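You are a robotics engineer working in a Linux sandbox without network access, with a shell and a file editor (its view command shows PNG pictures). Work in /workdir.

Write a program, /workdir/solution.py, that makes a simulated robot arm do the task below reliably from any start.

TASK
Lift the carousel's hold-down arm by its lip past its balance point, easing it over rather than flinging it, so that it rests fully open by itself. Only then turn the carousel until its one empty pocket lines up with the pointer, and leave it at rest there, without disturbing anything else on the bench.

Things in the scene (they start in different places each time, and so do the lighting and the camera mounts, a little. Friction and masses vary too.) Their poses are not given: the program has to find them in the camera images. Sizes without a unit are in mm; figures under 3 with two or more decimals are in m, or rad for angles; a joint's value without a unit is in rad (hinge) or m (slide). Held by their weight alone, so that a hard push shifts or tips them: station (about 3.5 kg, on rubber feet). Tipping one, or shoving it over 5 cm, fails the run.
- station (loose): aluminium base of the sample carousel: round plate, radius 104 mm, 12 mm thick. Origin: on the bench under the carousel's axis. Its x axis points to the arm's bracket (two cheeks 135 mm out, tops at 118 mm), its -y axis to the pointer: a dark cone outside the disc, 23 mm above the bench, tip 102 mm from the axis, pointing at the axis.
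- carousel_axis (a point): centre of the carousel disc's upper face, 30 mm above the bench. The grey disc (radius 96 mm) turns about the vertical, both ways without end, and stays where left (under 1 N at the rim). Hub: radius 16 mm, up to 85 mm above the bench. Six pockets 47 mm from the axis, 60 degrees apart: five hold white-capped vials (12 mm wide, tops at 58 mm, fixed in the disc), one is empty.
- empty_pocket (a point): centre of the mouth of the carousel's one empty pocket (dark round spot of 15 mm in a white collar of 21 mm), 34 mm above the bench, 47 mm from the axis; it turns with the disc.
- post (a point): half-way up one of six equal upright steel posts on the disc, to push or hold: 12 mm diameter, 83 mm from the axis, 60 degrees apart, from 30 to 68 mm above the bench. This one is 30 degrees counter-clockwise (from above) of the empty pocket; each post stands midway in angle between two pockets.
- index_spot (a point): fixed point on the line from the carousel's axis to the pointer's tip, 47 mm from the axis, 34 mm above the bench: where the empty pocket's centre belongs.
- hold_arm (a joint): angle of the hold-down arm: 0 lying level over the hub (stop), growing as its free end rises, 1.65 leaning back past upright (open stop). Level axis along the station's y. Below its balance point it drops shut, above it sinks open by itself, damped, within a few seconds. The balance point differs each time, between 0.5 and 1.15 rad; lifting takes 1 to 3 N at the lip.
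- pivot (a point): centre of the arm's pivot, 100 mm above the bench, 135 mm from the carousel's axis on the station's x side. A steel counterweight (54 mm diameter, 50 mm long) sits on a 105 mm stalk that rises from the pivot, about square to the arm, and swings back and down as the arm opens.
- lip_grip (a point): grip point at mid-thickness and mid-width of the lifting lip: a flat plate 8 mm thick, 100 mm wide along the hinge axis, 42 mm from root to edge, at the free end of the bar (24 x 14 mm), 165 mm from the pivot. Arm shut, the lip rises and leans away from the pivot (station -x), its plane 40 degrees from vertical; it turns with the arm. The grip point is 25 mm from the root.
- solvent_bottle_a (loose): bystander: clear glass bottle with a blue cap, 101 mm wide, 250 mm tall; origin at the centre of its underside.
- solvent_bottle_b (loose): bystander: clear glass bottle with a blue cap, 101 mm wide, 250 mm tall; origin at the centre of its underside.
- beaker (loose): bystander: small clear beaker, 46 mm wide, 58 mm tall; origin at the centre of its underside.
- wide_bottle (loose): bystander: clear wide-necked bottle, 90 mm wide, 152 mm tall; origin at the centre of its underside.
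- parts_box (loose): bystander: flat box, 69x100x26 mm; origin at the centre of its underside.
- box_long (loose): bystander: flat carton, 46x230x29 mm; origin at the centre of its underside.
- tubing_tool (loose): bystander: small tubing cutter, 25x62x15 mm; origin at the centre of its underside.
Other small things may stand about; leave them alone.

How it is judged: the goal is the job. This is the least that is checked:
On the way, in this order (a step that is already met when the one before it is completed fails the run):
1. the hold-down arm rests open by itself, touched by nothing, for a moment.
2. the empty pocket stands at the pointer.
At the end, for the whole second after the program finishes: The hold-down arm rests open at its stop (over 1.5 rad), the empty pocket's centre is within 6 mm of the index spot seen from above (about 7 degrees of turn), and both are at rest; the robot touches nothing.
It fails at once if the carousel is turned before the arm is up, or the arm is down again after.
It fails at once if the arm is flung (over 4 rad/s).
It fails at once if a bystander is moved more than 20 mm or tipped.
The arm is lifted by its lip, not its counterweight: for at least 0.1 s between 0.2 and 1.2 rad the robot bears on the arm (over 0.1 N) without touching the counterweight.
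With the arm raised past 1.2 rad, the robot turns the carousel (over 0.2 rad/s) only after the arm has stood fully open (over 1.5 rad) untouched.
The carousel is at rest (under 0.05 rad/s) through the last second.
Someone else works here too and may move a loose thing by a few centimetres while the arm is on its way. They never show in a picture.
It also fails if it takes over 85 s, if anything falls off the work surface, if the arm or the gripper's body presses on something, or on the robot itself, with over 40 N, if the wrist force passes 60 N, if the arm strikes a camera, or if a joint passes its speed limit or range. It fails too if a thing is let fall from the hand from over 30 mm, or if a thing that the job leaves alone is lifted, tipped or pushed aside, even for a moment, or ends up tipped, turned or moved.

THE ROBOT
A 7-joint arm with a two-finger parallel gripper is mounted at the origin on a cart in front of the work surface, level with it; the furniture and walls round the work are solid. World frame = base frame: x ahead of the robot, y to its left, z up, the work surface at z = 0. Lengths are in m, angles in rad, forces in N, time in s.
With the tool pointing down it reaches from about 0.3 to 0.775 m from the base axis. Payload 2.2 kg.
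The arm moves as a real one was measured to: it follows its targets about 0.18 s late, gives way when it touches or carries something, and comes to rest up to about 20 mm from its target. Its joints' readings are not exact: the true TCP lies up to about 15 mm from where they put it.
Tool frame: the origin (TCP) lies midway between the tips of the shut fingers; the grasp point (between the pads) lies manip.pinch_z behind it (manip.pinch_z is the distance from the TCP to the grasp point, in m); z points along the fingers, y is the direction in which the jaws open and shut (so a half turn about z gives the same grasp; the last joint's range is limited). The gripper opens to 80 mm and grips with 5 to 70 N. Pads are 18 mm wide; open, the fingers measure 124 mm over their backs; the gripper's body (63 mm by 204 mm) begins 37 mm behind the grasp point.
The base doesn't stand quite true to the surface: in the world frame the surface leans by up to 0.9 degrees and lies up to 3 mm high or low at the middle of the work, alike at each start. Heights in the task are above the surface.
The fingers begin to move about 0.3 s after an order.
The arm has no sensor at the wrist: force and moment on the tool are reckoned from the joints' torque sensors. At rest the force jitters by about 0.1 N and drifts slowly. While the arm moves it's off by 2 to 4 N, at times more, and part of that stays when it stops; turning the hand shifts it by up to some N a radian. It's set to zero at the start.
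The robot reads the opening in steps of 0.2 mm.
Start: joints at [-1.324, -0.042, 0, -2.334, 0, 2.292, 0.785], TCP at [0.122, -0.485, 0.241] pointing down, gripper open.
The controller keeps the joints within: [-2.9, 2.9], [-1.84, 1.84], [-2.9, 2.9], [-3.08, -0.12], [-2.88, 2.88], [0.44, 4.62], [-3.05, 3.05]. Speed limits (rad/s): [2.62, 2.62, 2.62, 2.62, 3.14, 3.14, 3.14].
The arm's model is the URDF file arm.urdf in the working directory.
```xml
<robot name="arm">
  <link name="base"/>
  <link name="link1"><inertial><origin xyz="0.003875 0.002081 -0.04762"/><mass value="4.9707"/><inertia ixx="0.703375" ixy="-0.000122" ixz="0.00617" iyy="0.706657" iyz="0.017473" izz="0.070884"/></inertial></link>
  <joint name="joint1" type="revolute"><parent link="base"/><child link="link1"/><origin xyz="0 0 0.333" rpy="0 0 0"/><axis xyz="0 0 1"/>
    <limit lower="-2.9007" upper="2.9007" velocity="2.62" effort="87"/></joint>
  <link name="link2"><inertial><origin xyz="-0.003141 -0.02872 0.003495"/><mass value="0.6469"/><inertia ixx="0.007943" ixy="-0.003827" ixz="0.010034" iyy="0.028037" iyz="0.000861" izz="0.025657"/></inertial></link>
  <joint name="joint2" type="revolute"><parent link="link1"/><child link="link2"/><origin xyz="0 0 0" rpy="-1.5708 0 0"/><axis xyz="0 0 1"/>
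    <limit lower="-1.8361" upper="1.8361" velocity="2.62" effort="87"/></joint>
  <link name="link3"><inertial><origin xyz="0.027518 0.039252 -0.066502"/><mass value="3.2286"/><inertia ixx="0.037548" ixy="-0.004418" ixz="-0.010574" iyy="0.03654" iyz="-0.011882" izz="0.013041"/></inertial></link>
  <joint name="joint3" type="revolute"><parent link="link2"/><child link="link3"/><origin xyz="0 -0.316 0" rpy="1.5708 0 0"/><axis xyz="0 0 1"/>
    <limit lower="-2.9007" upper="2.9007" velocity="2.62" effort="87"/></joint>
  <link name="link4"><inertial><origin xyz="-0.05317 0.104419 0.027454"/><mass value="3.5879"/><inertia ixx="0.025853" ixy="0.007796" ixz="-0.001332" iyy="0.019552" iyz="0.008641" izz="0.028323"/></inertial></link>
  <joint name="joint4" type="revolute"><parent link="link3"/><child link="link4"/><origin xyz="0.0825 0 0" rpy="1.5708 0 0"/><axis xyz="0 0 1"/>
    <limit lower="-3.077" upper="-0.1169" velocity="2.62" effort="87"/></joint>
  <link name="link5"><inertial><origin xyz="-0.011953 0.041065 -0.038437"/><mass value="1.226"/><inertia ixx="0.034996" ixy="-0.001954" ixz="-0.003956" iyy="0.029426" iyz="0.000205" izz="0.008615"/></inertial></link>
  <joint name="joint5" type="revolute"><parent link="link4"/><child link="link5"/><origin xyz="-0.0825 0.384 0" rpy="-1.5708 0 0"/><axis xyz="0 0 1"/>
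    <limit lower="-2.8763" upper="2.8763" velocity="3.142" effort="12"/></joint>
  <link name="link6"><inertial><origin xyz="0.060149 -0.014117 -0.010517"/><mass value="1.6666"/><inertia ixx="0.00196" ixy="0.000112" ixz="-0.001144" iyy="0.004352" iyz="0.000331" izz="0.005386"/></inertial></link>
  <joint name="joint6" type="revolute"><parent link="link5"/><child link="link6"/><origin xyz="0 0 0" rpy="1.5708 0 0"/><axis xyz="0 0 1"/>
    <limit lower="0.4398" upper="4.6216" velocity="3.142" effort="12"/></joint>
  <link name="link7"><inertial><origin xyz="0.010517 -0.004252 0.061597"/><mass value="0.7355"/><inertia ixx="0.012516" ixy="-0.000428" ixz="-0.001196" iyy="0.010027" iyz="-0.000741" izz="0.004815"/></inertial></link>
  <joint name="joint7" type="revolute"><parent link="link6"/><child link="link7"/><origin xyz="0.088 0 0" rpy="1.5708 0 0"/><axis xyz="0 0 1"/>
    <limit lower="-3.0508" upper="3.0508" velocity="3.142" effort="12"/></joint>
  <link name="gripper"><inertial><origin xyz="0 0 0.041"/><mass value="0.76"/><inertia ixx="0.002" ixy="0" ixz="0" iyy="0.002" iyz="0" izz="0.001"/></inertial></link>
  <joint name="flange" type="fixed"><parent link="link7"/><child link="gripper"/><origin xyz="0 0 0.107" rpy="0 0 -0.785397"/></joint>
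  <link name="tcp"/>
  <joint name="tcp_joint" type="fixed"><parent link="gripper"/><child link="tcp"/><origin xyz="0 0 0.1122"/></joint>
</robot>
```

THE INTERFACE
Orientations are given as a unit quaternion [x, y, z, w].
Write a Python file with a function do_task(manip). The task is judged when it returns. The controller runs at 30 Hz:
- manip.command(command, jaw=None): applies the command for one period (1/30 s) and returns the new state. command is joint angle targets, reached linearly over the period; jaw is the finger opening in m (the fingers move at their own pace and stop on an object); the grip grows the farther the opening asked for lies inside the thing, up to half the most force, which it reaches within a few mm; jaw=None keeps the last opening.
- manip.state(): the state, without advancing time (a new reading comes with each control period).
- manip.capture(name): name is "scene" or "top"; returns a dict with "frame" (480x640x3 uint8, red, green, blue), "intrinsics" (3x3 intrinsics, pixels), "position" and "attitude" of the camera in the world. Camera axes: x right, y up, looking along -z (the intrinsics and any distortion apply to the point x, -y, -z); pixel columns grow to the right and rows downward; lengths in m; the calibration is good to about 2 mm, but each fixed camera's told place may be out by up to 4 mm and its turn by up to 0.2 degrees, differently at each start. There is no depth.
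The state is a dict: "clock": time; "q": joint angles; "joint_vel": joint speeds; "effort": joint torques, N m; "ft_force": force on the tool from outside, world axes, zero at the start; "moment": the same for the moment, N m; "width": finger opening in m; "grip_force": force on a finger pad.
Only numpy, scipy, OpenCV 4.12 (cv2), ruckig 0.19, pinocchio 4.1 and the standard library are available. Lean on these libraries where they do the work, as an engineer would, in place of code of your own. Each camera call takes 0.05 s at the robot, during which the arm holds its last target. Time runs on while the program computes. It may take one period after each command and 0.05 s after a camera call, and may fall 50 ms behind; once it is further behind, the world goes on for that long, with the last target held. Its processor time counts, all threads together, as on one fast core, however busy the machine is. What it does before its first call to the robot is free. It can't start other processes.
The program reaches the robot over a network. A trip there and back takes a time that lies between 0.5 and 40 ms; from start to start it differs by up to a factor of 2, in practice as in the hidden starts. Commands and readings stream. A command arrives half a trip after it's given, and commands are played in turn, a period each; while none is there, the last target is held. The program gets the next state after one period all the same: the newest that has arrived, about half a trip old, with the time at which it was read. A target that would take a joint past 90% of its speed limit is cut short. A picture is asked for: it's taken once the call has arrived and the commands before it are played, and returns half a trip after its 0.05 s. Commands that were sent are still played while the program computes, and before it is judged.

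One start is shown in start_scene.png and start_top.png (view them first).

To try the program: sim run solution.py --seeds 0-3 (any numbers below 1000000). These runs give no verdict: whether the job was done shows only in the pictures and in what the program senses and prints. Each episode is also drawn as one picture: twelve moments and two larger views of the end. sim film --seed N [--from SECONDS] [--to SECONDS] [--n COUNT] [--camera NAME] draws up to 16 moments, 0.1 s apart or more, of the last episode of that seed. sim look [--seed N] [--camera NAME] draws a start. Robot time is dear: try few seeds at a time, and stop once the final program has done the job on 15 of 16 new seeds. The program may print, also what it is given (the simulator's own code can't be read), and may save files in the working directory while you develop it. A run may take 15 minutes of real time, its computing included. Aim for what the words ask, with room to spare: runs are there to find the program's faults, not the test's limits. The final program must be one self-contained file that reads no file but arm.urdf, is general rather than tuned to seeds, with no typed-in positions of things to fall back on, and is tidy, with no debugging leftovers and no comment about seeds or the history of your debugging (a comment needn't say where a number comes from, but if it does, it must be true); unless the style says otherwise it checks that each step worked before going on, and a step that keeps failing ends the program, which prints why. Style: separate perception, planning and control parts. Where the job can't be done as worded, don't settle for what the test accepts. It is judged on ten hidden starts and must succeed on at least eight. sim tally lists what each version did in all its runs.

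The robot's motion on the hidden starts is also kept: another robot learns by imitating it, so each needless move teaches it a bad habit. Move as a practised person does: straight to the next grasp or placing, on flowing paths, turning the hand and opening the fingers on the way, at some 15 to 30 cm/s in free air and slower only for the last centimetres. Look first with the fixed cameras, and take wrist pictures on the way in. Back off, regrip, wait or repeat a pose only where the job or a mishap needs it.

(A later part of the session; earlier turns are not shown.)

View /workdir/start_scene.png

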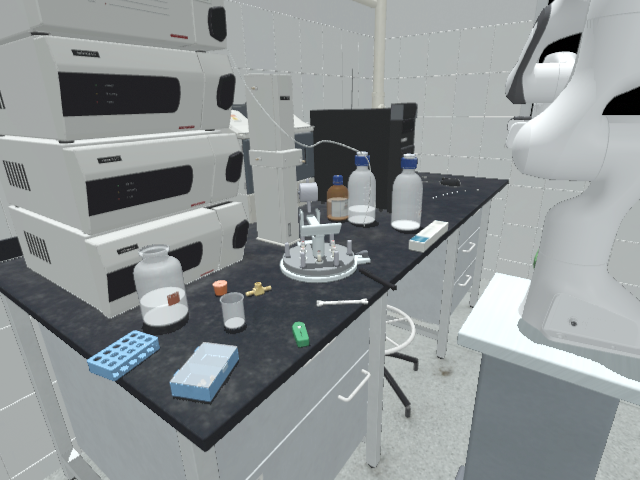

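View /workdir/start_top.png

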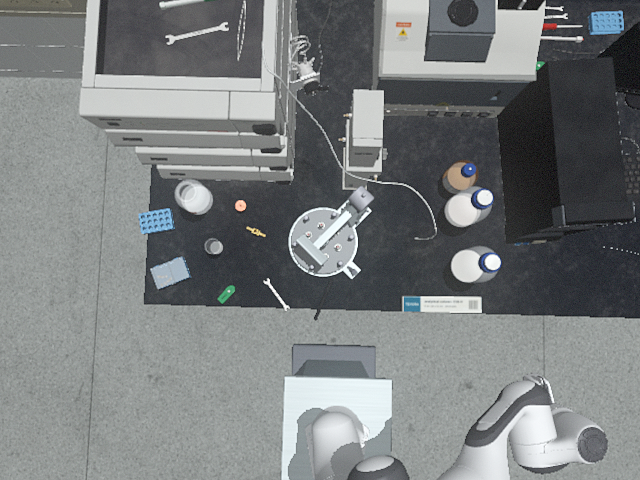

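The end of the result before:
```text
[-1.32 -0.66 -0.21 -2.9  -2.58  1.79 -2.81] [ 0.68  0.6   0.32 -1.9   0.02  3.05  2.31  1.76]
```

```bash
cd /workdir; sim run solution.py --seeds 100-107 | tee /tmp/v1
```

```text
seed 100: ran (16.47 s, 0.19 s of it while the program computed)
  peaks (forces smoothed over 0.04 s; joint_speed as a share of its limit): {'wrist_N': 6.02, 'joint_speed': 0.44}
  printed:
    Done: the arm rests open, the pocket is 0.1 degrees from the pointer.
seed 101: ran (16.72 s, 0.23 s of it while the program computed)
  peaks (forces smoothed over 0.04 s; joint_speed as a share of its limit): {'wrist_N': 5.77, 'joint_speed': 0.44}
  printed:
    Done: the arm rests open, the pocket is 0.1 degrees from the pointer.
seed 102: ran (16.87 s, 0.14 s of it while the program computed)
  peaks (forces smoothed over 0.04 s; joint_speed as a share of its limit): {'wrist_N': 7.34, 'joint_speed': 0.45}; upsets: ['station was moved 26 mm at 2.7 s']
  printed:
    Done: the arm rests open, the pocket is 0.3 degrees from the pointer.
seed 103: ran (17.51 s, 0.22 s of it while the program computed)
  peaks (forces smoothed over 0.04 s; joint_speed as a share of its limit): {'wrist_N': 9.08, 'joint_speed': 0.44}; upsets: ['station was moved 18 mm at 2.8 s']
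  printed:
    Done: the arm rests open, the pocket is 1.4 degrees from the pointer.
seed 104: ran (16.44 s, 0.31 s of it while the program computed)
  peaks (forces smoothed over 0.04 s; joint_speed as a share of its limit): {'wrist_N': 6.1, 'joint_speed': 0.44}
  printed:
    Done: the arm rests open, the pocket is 0.2 degrees from the pointer.
seed 105: ran (17.37 s, 0.13 s of it while the program computed)
  peaks (forces smoothed over 0.04 s; joint_speed as a share of its limit): {'wrist_N': 8.62, 'joint_speed': 0.44}; upsets: ['station was moved 29 mm at 3.3 s']
  printed:
    Done: the arm rests open, the pocket is 0.8 degrees from the pointer.
seed 106: ran (15.59 s, 0.05 s of it while the program computed)
  peaks (forces smoothed over 0.04 s; joint_speed as a share of its limit): {'wrist_N': 6.84, 'joint_speed': 0.43}
  printed:
    Done: the arm rests open, the pocket is 0.9 degrees from the pointer.
seed 107: ran (16.59 s, 0.14 s of it while the program computed)
  peaks (forces smoothed over 0.04 s; joint_speed as a share of its limit): {'wrist_N': 7.21, 'joint_speed': 0.43}
  printed:
    Done: the arm rests open, the pocket is 0.2 degrees from the pointer.
seed 100 drawn, picture: /workdir/pics/film_37_100.png
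seed 101 drawn, picture: /workdir/pics/film_37_101.png
seed 102 drawn, picture: /workdir/pics/film_37_102.png
seed 103 drawn, picture: /workdir/pics/film_37_103.png
seed 104 drawn, picture: /workdir/pics/film_37_104.png
seed 105 drawn, picture: /workdir/pics/film_37_105.png
seed 106 drawn, picture: /workdir/pics/film_37_106.png
seed 107 drawn, picture: /workdir/pics/film_37_107.png
8 run
```

```bash
cd /workdir; sim run solution.py --seeds 108-115 | tee /tmp/v2; python - <<'E'
import cv2,numpy as np,re
for k,f in enumerate(('/tmp/v1','/tmp/v2')):
    ims=[]
    for p in re.findall(r'picture: (\S+)',open(f).read()):
        im=cv2.imread(p);g=lambda a,z:np.clip(cv2.resize(a,(480,480),interpolation=cv2.INTER_CUBIC)*z,0,255).astype('u1')
        ims.append(np.hstack([g(im[860:970,850:960],1.7),g(im[800:970,230:400],1.2)]))
    cv2.imwrite(f'/tmp/e{k}.png',np.vstack([np.hstack(ims[i:i+2]) for i in range(0,8,2)]))
E
```

View /tmp/e0.png

View /tmp/e1.png

```text
seed 108: ran (17.04 s, 0.17 s of it while the program computed)
  peaks (forces smoothed over 0.04 s; joint_speed as a share of its limit): {'wrist_N': 8.88, 'joint_speed': 0.44}; upsets: ['station was moved 27 mm at 3.0 s']
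  printed:
    Done: the arm rests open, the pocket is 0.3 degrees from the pointer.
seed 109: ran (16.76 s, 0.14 s of it while the program computed)
  peaks (forces smoothed over 0.04 s; joint_speed as a share of its limit): {'wrist_N': 8.35, 'joint_speed': 0.43}
  printed:
    Done: the arm rests open, the pocket is 0.4 degrees from the pointer.
seed 110: ran (16.78 s, 0.3 s of it while the program computed)
  peaks (forces smoothed over 0.04 s; joint_speed as a share of its limit): {'wrist_N': 6.28, 'joint_speed': 0.44}
  printed:
    Done: the arm rests open, the pocket is 0.2 degrees from the pointer.
seed 111: ran (17.71 s, 0.23 s of it while the program computed)
  peaks (forces smoothed over 0.04 s; joint_speed as a share of its limit): {'wrist_N': 7.33, 'joint_speed': 0.52}
  printed:
    Done: the arm rests open, the pocket is 0.5 degrees from the pointer.
seed 112: ran (17.04 s, 0.18 s of it while the program computed)
  peaks (forces smoothed over 0.04 s; joint_speed as a share of its limit): {'wrist_N': 7.86, 'joint_speed': 0.44}
  printed:
    Done: the arm rests open, the pocket is 0.1 degrees from the pointer.
seed 113: ran (16.73 s, 0.1 s of it while the program computed)
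  peaks (forces smoothed over 0.04 s; joint_speed as a share of its limit): {'wrist_N': 6.67, 'joint_speed': 0.44}
  printed:
    Done: the arm rests open, the pocket is 0.5 degrees from the pointer.
seed 114: ran (17.19 s)
  peaks (forces smoothed over 0.04 s; joint_speed as a share of its limit): {'wrist_N': 6.75, 'joint_speed': 0.5}
  printed:
    Done: the arm rests open, the pocket is 1.1 degrees from the pointer.
seed 115: ran (15.76 s, 0.23 s of it while the program computed)
  peaks (forces smoothed over 0.04 s; joint_speed as a share of its limit): {'wrist_N': 5.76, 'joint_speed': 0.44}
  printed:
    Done: the arm rests open, the pocket is 0.5 degrees from the pointer.
seed 108 drawn, picture: /workdir/pics/film_45_108.png
seed 109 drawn, picture: /workdir/pics/film_45_109.png
seed 110 drawn, picture: /workdir/pics/film_45_110.png
seed 111 drawn, picture: /workdir/pics/film_45_111.png
seed 112 drawn, picture: /workdir/pics/film_45_112.png
seed 113 drawn, picture: /workdir/pics/film_45_113.png
seed 114 drawn, picture: /workdir/pics/film_45_114.png
seed 115 drawn, picture: /workdir/pics/film_45_115.png
8 run
```

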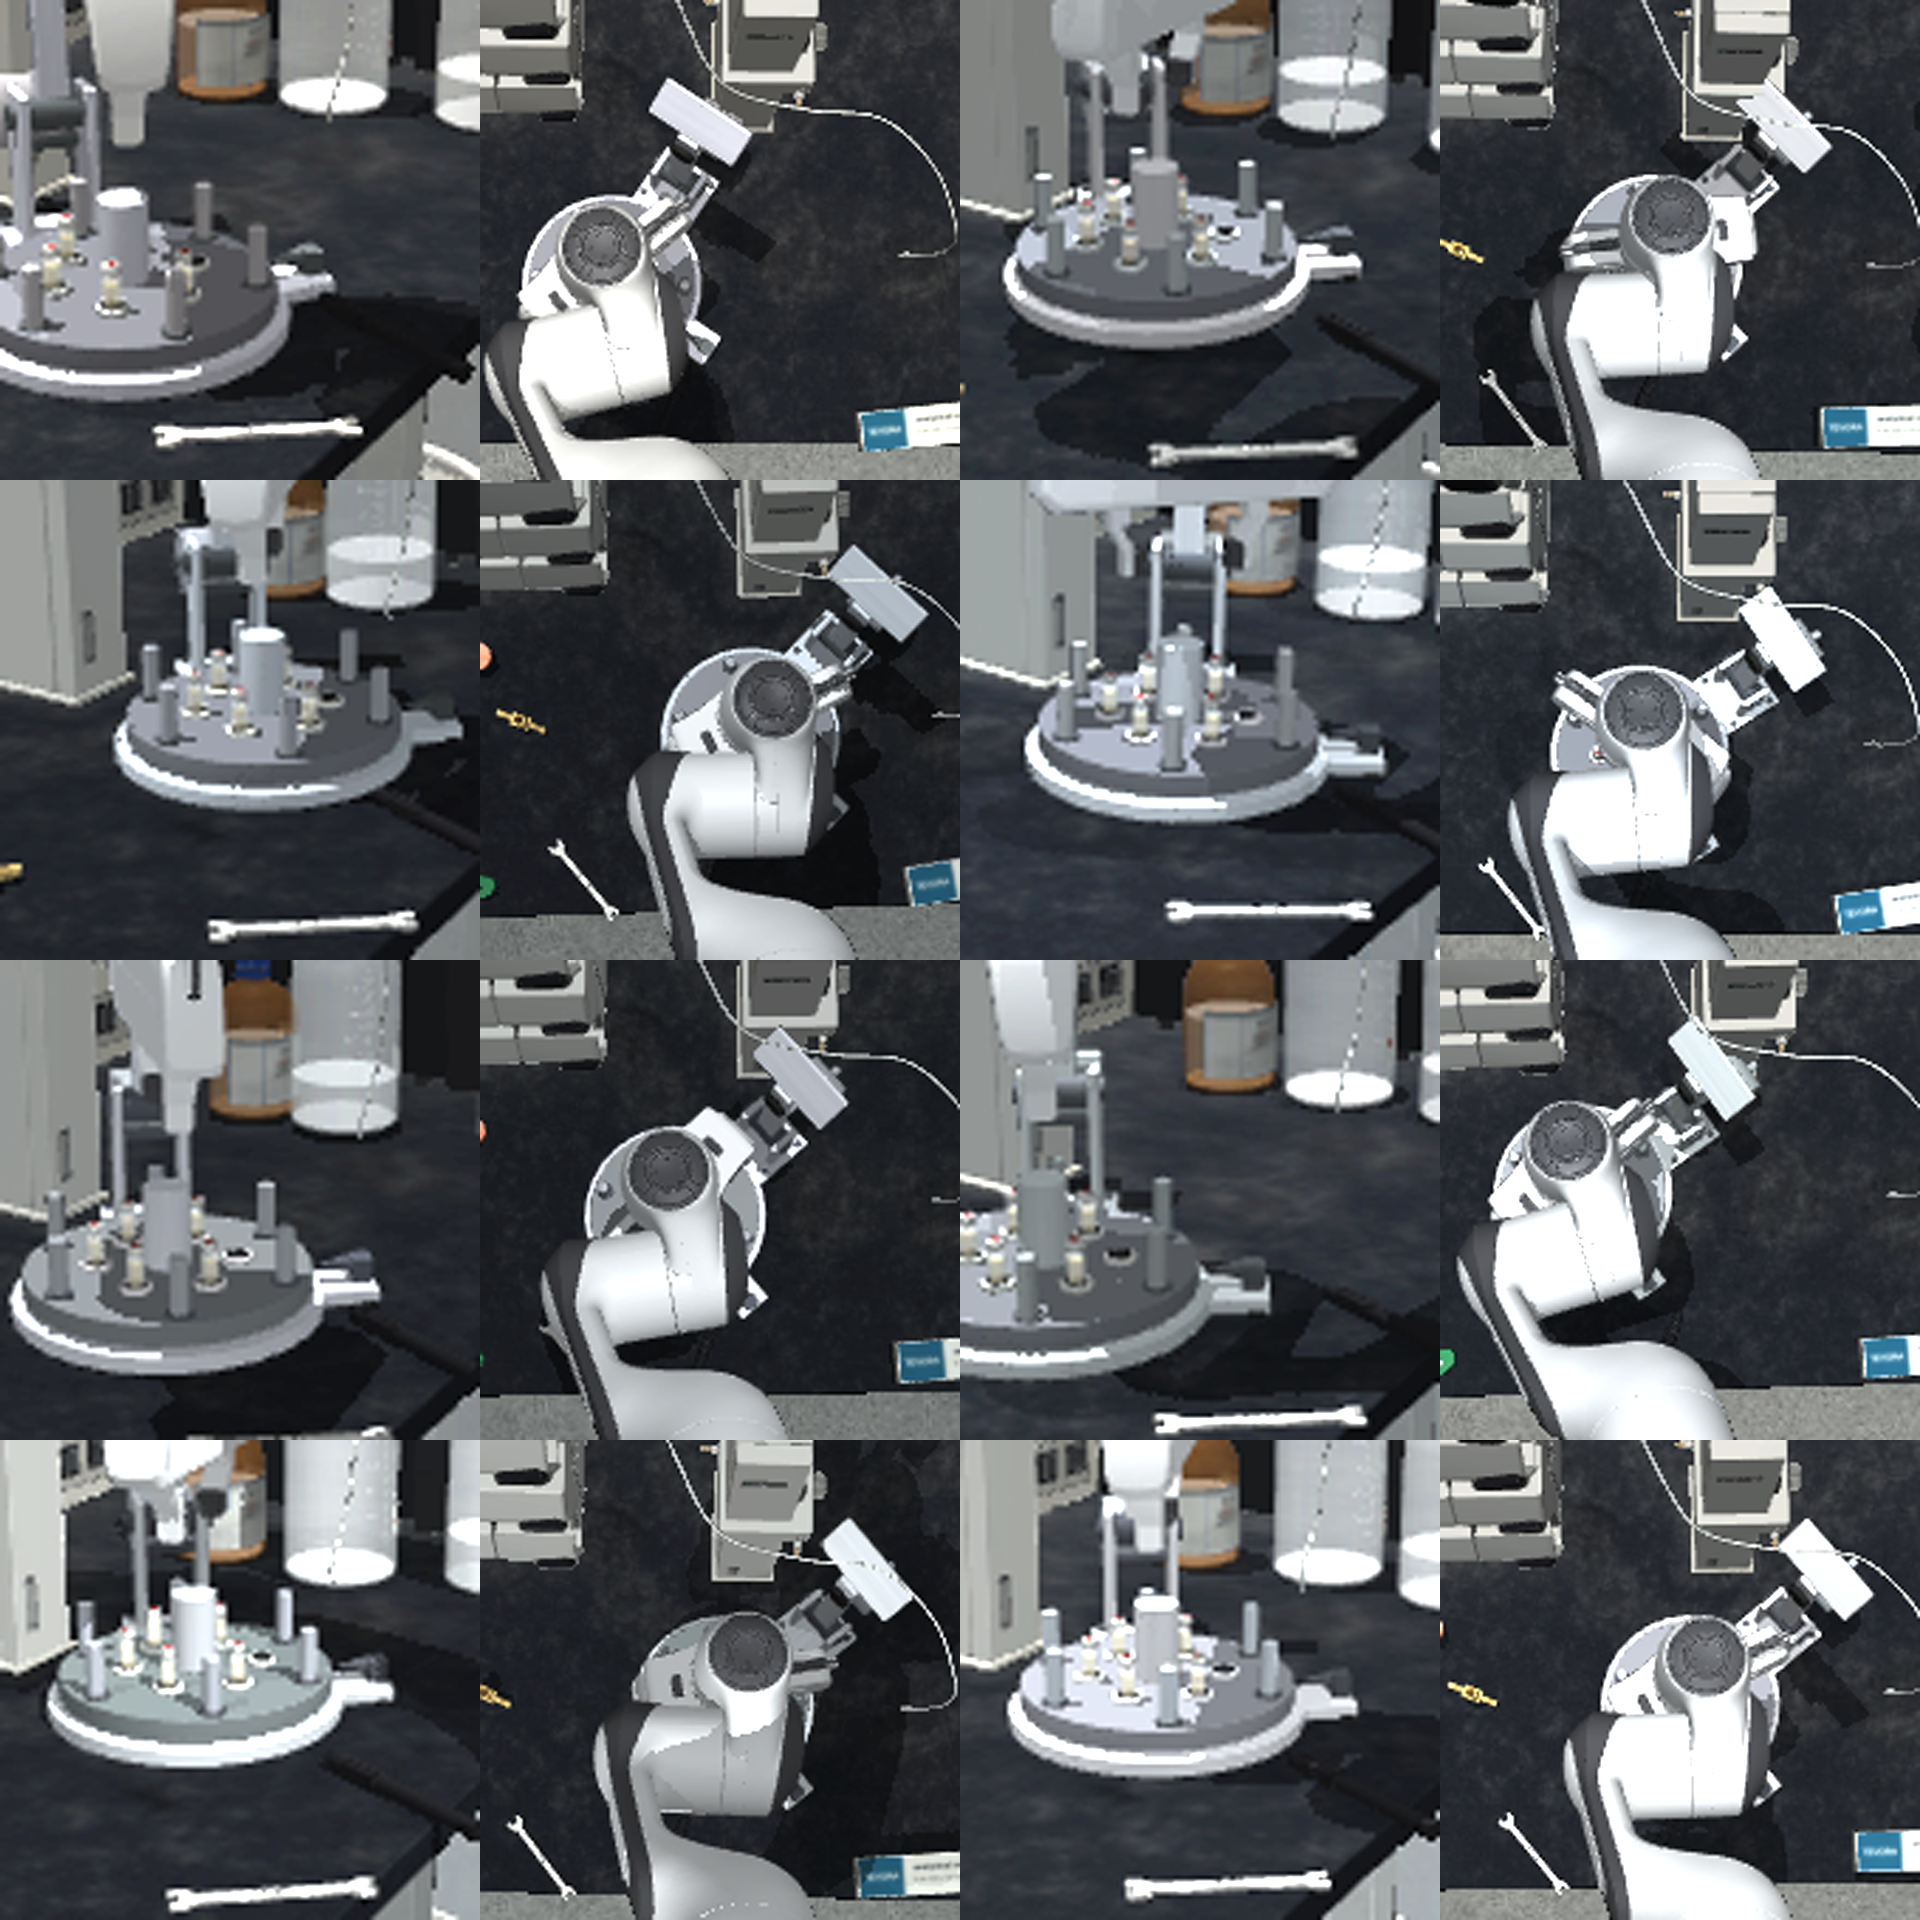

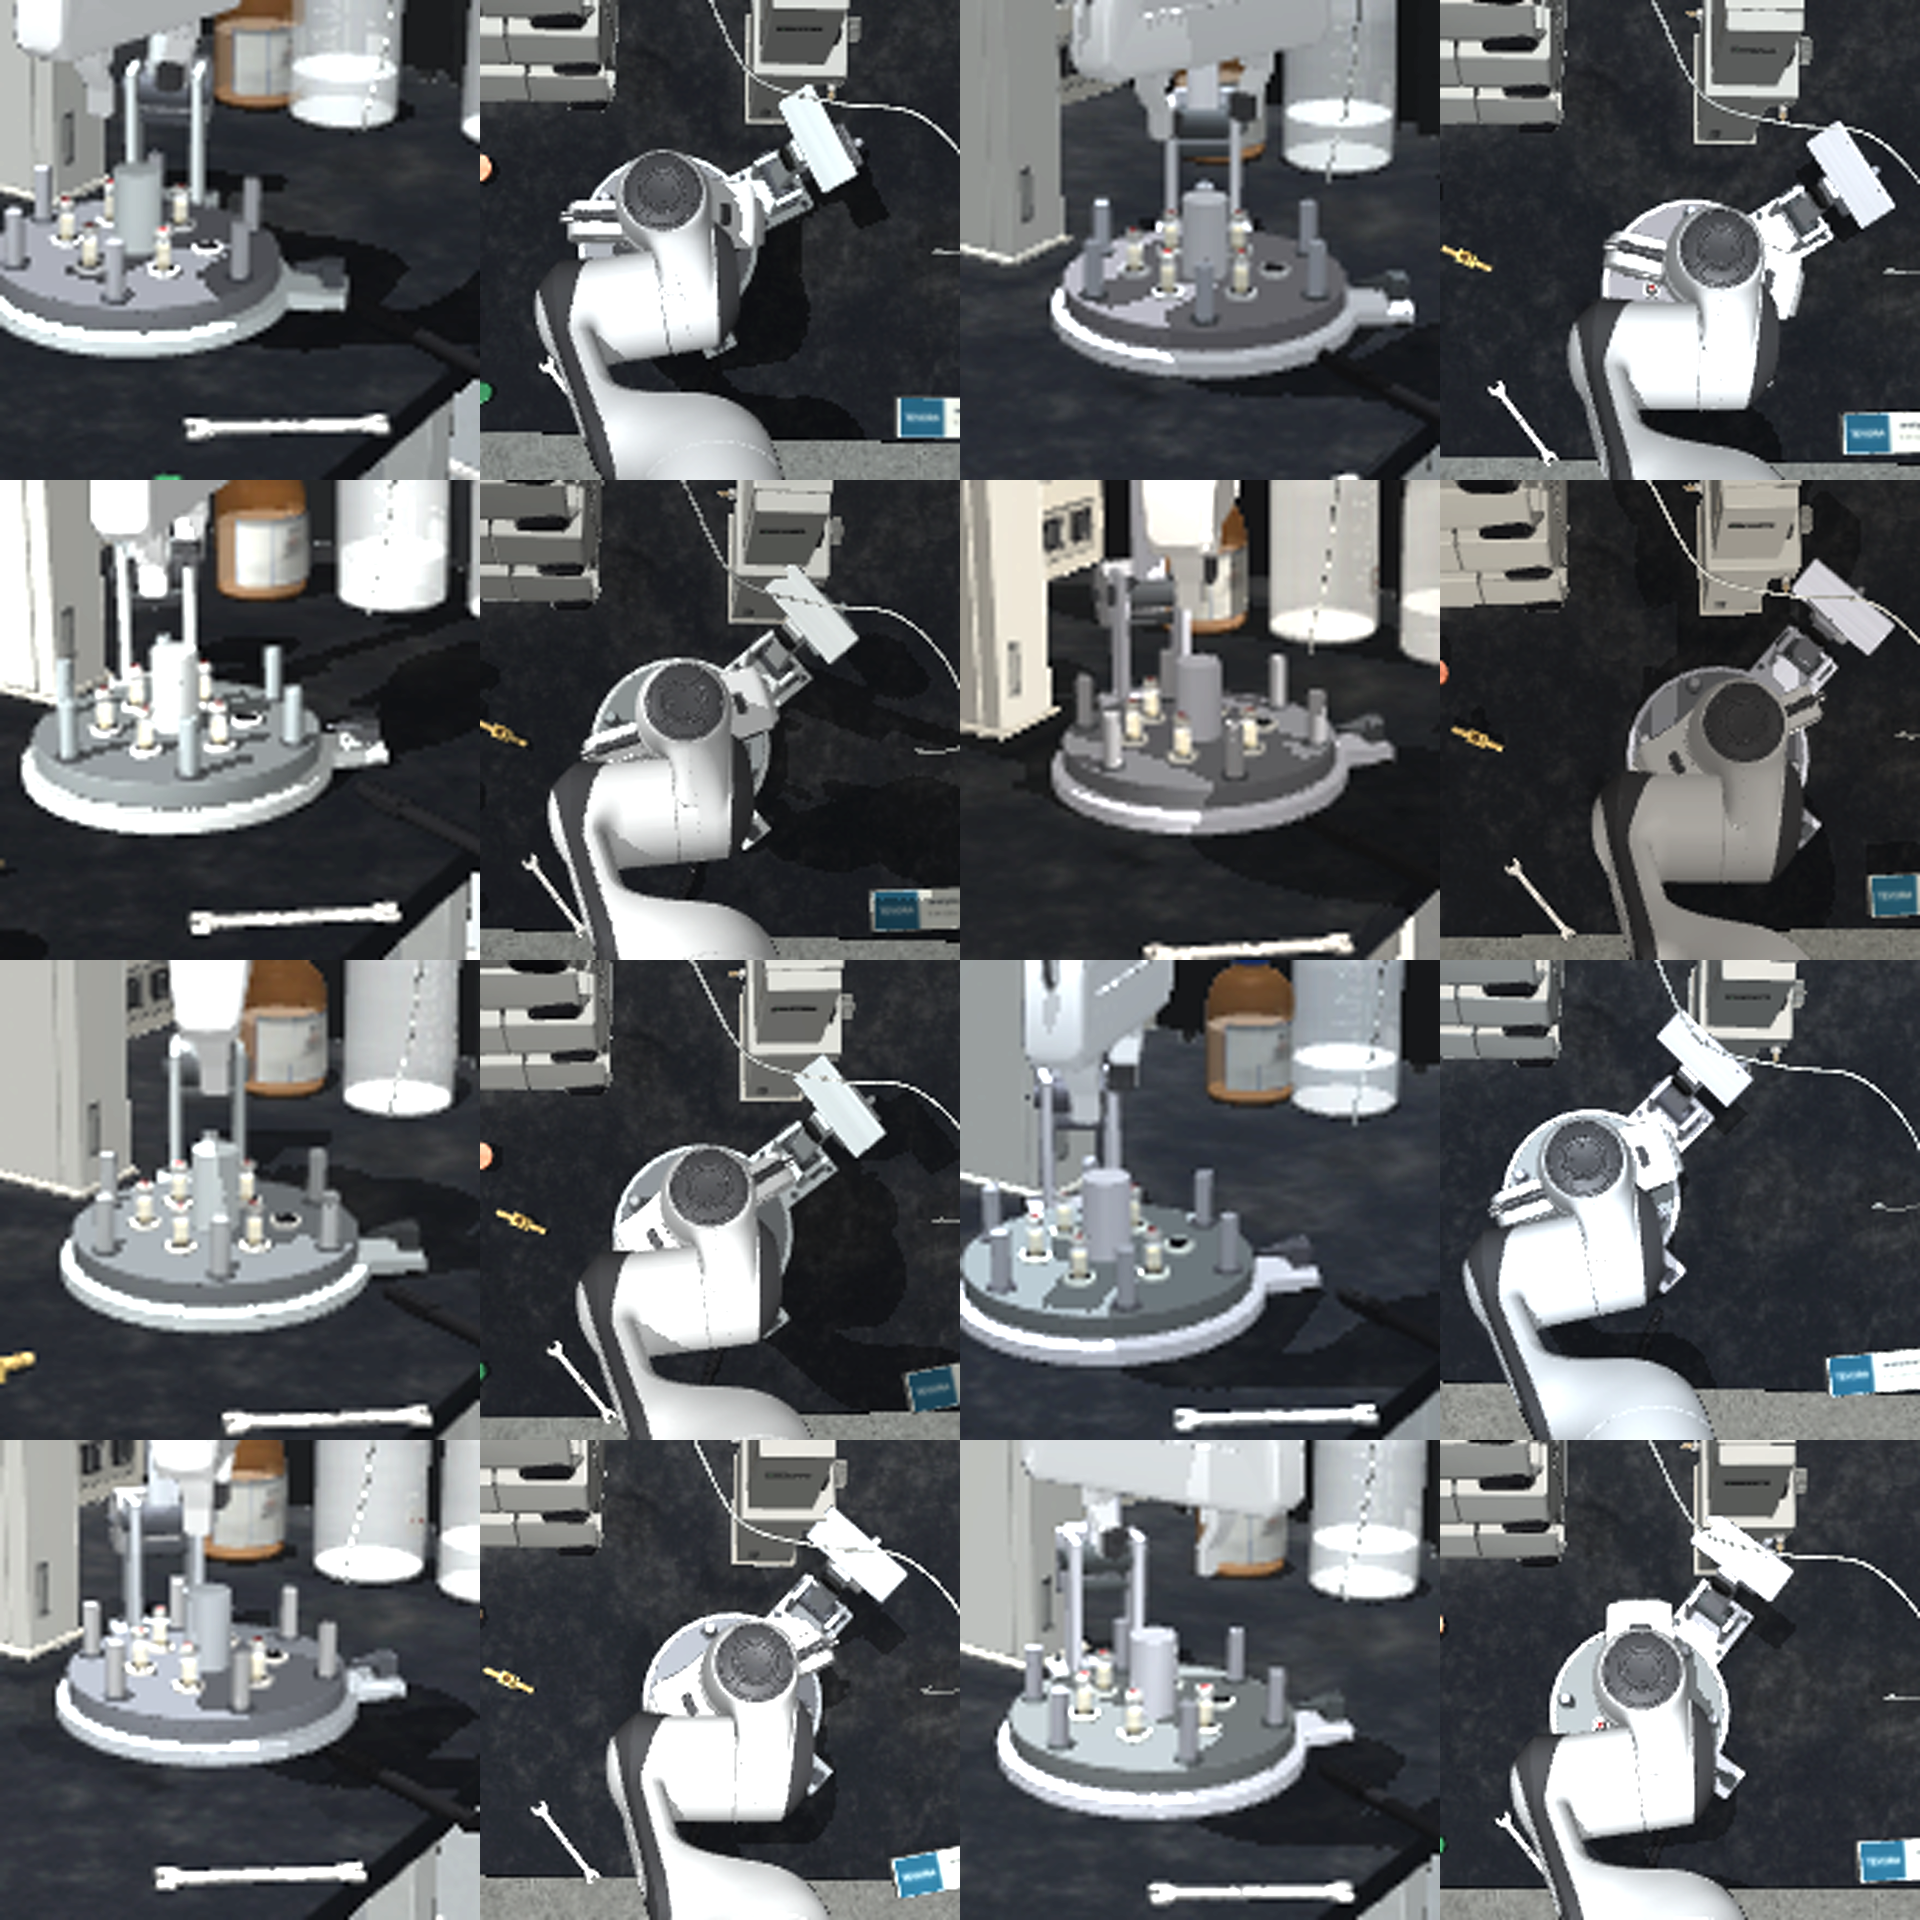

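```bash
cd /workdir; sim tally solution.py; grep -niE 'seed|debug|pickle|open\(' solution.py; rm -rf __pycache__; wc -l solution.py
```

```text
version 1, dev/grab.py: 2 runs, on seeds 0-1; peak wrist force 0 N, highest fall 0 mm, largest shift of a thing to be left alone 0 mm
version 2, dev/grab.py: 10 runs, on seeds 2-11; peak wrist force 0 N, highest fall 0 mm, largest shift of a thing to be left alone 0 mm
version 3, dev/probe1.py: 1 runs, on seeds 3; peak wrist force 1 N, highest fall 0 mm, largest shift of a thing to be left alone 0 mm
version 4, dev/traced.py: 4 runs, on seeds 0-3; peak wrist force 11 N, highest fall 0 mm, largest shift of a thing to be left alone 0 mm
version 5, dev/traced.py: 6 runs, on seeds 0,4-8; peak wrist force 8 N, highest fall 0 mm, largest shift of a thing to be left alone 0 mm
version 6, dev/fault_a.py: 1 runs, on seeds 9; peak wrist force 10 N, highest fall 0 mm, largest shift of a thing to be left alone 0 mm
version 7, dev/fault_b.py: 1 runs, on seeds 10; peak wrist force 13 N, highest fall 0 mm, largest shift of a thing to be left alone 0 mm
version 8, dev/fault_c.py: 2 runs, on seeds 11-12; peak wrist force 2 N, highest fall 0 mm, largest shift of a thing to be left alone 0 mm
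version 9, dev/fault_d.py: 2 runs, on seeds 0,5; peak wrist force 3 N, highest fall 0 mm, largest shift of a thing to be left alone 0 mm
version 10, solution.py as it stands: 16 runs, on seeds 100-115; peak wrist force 9 N, highest fall 0 mm, largest shift of a thing to be left alone 0 mm
888 solution.py
```

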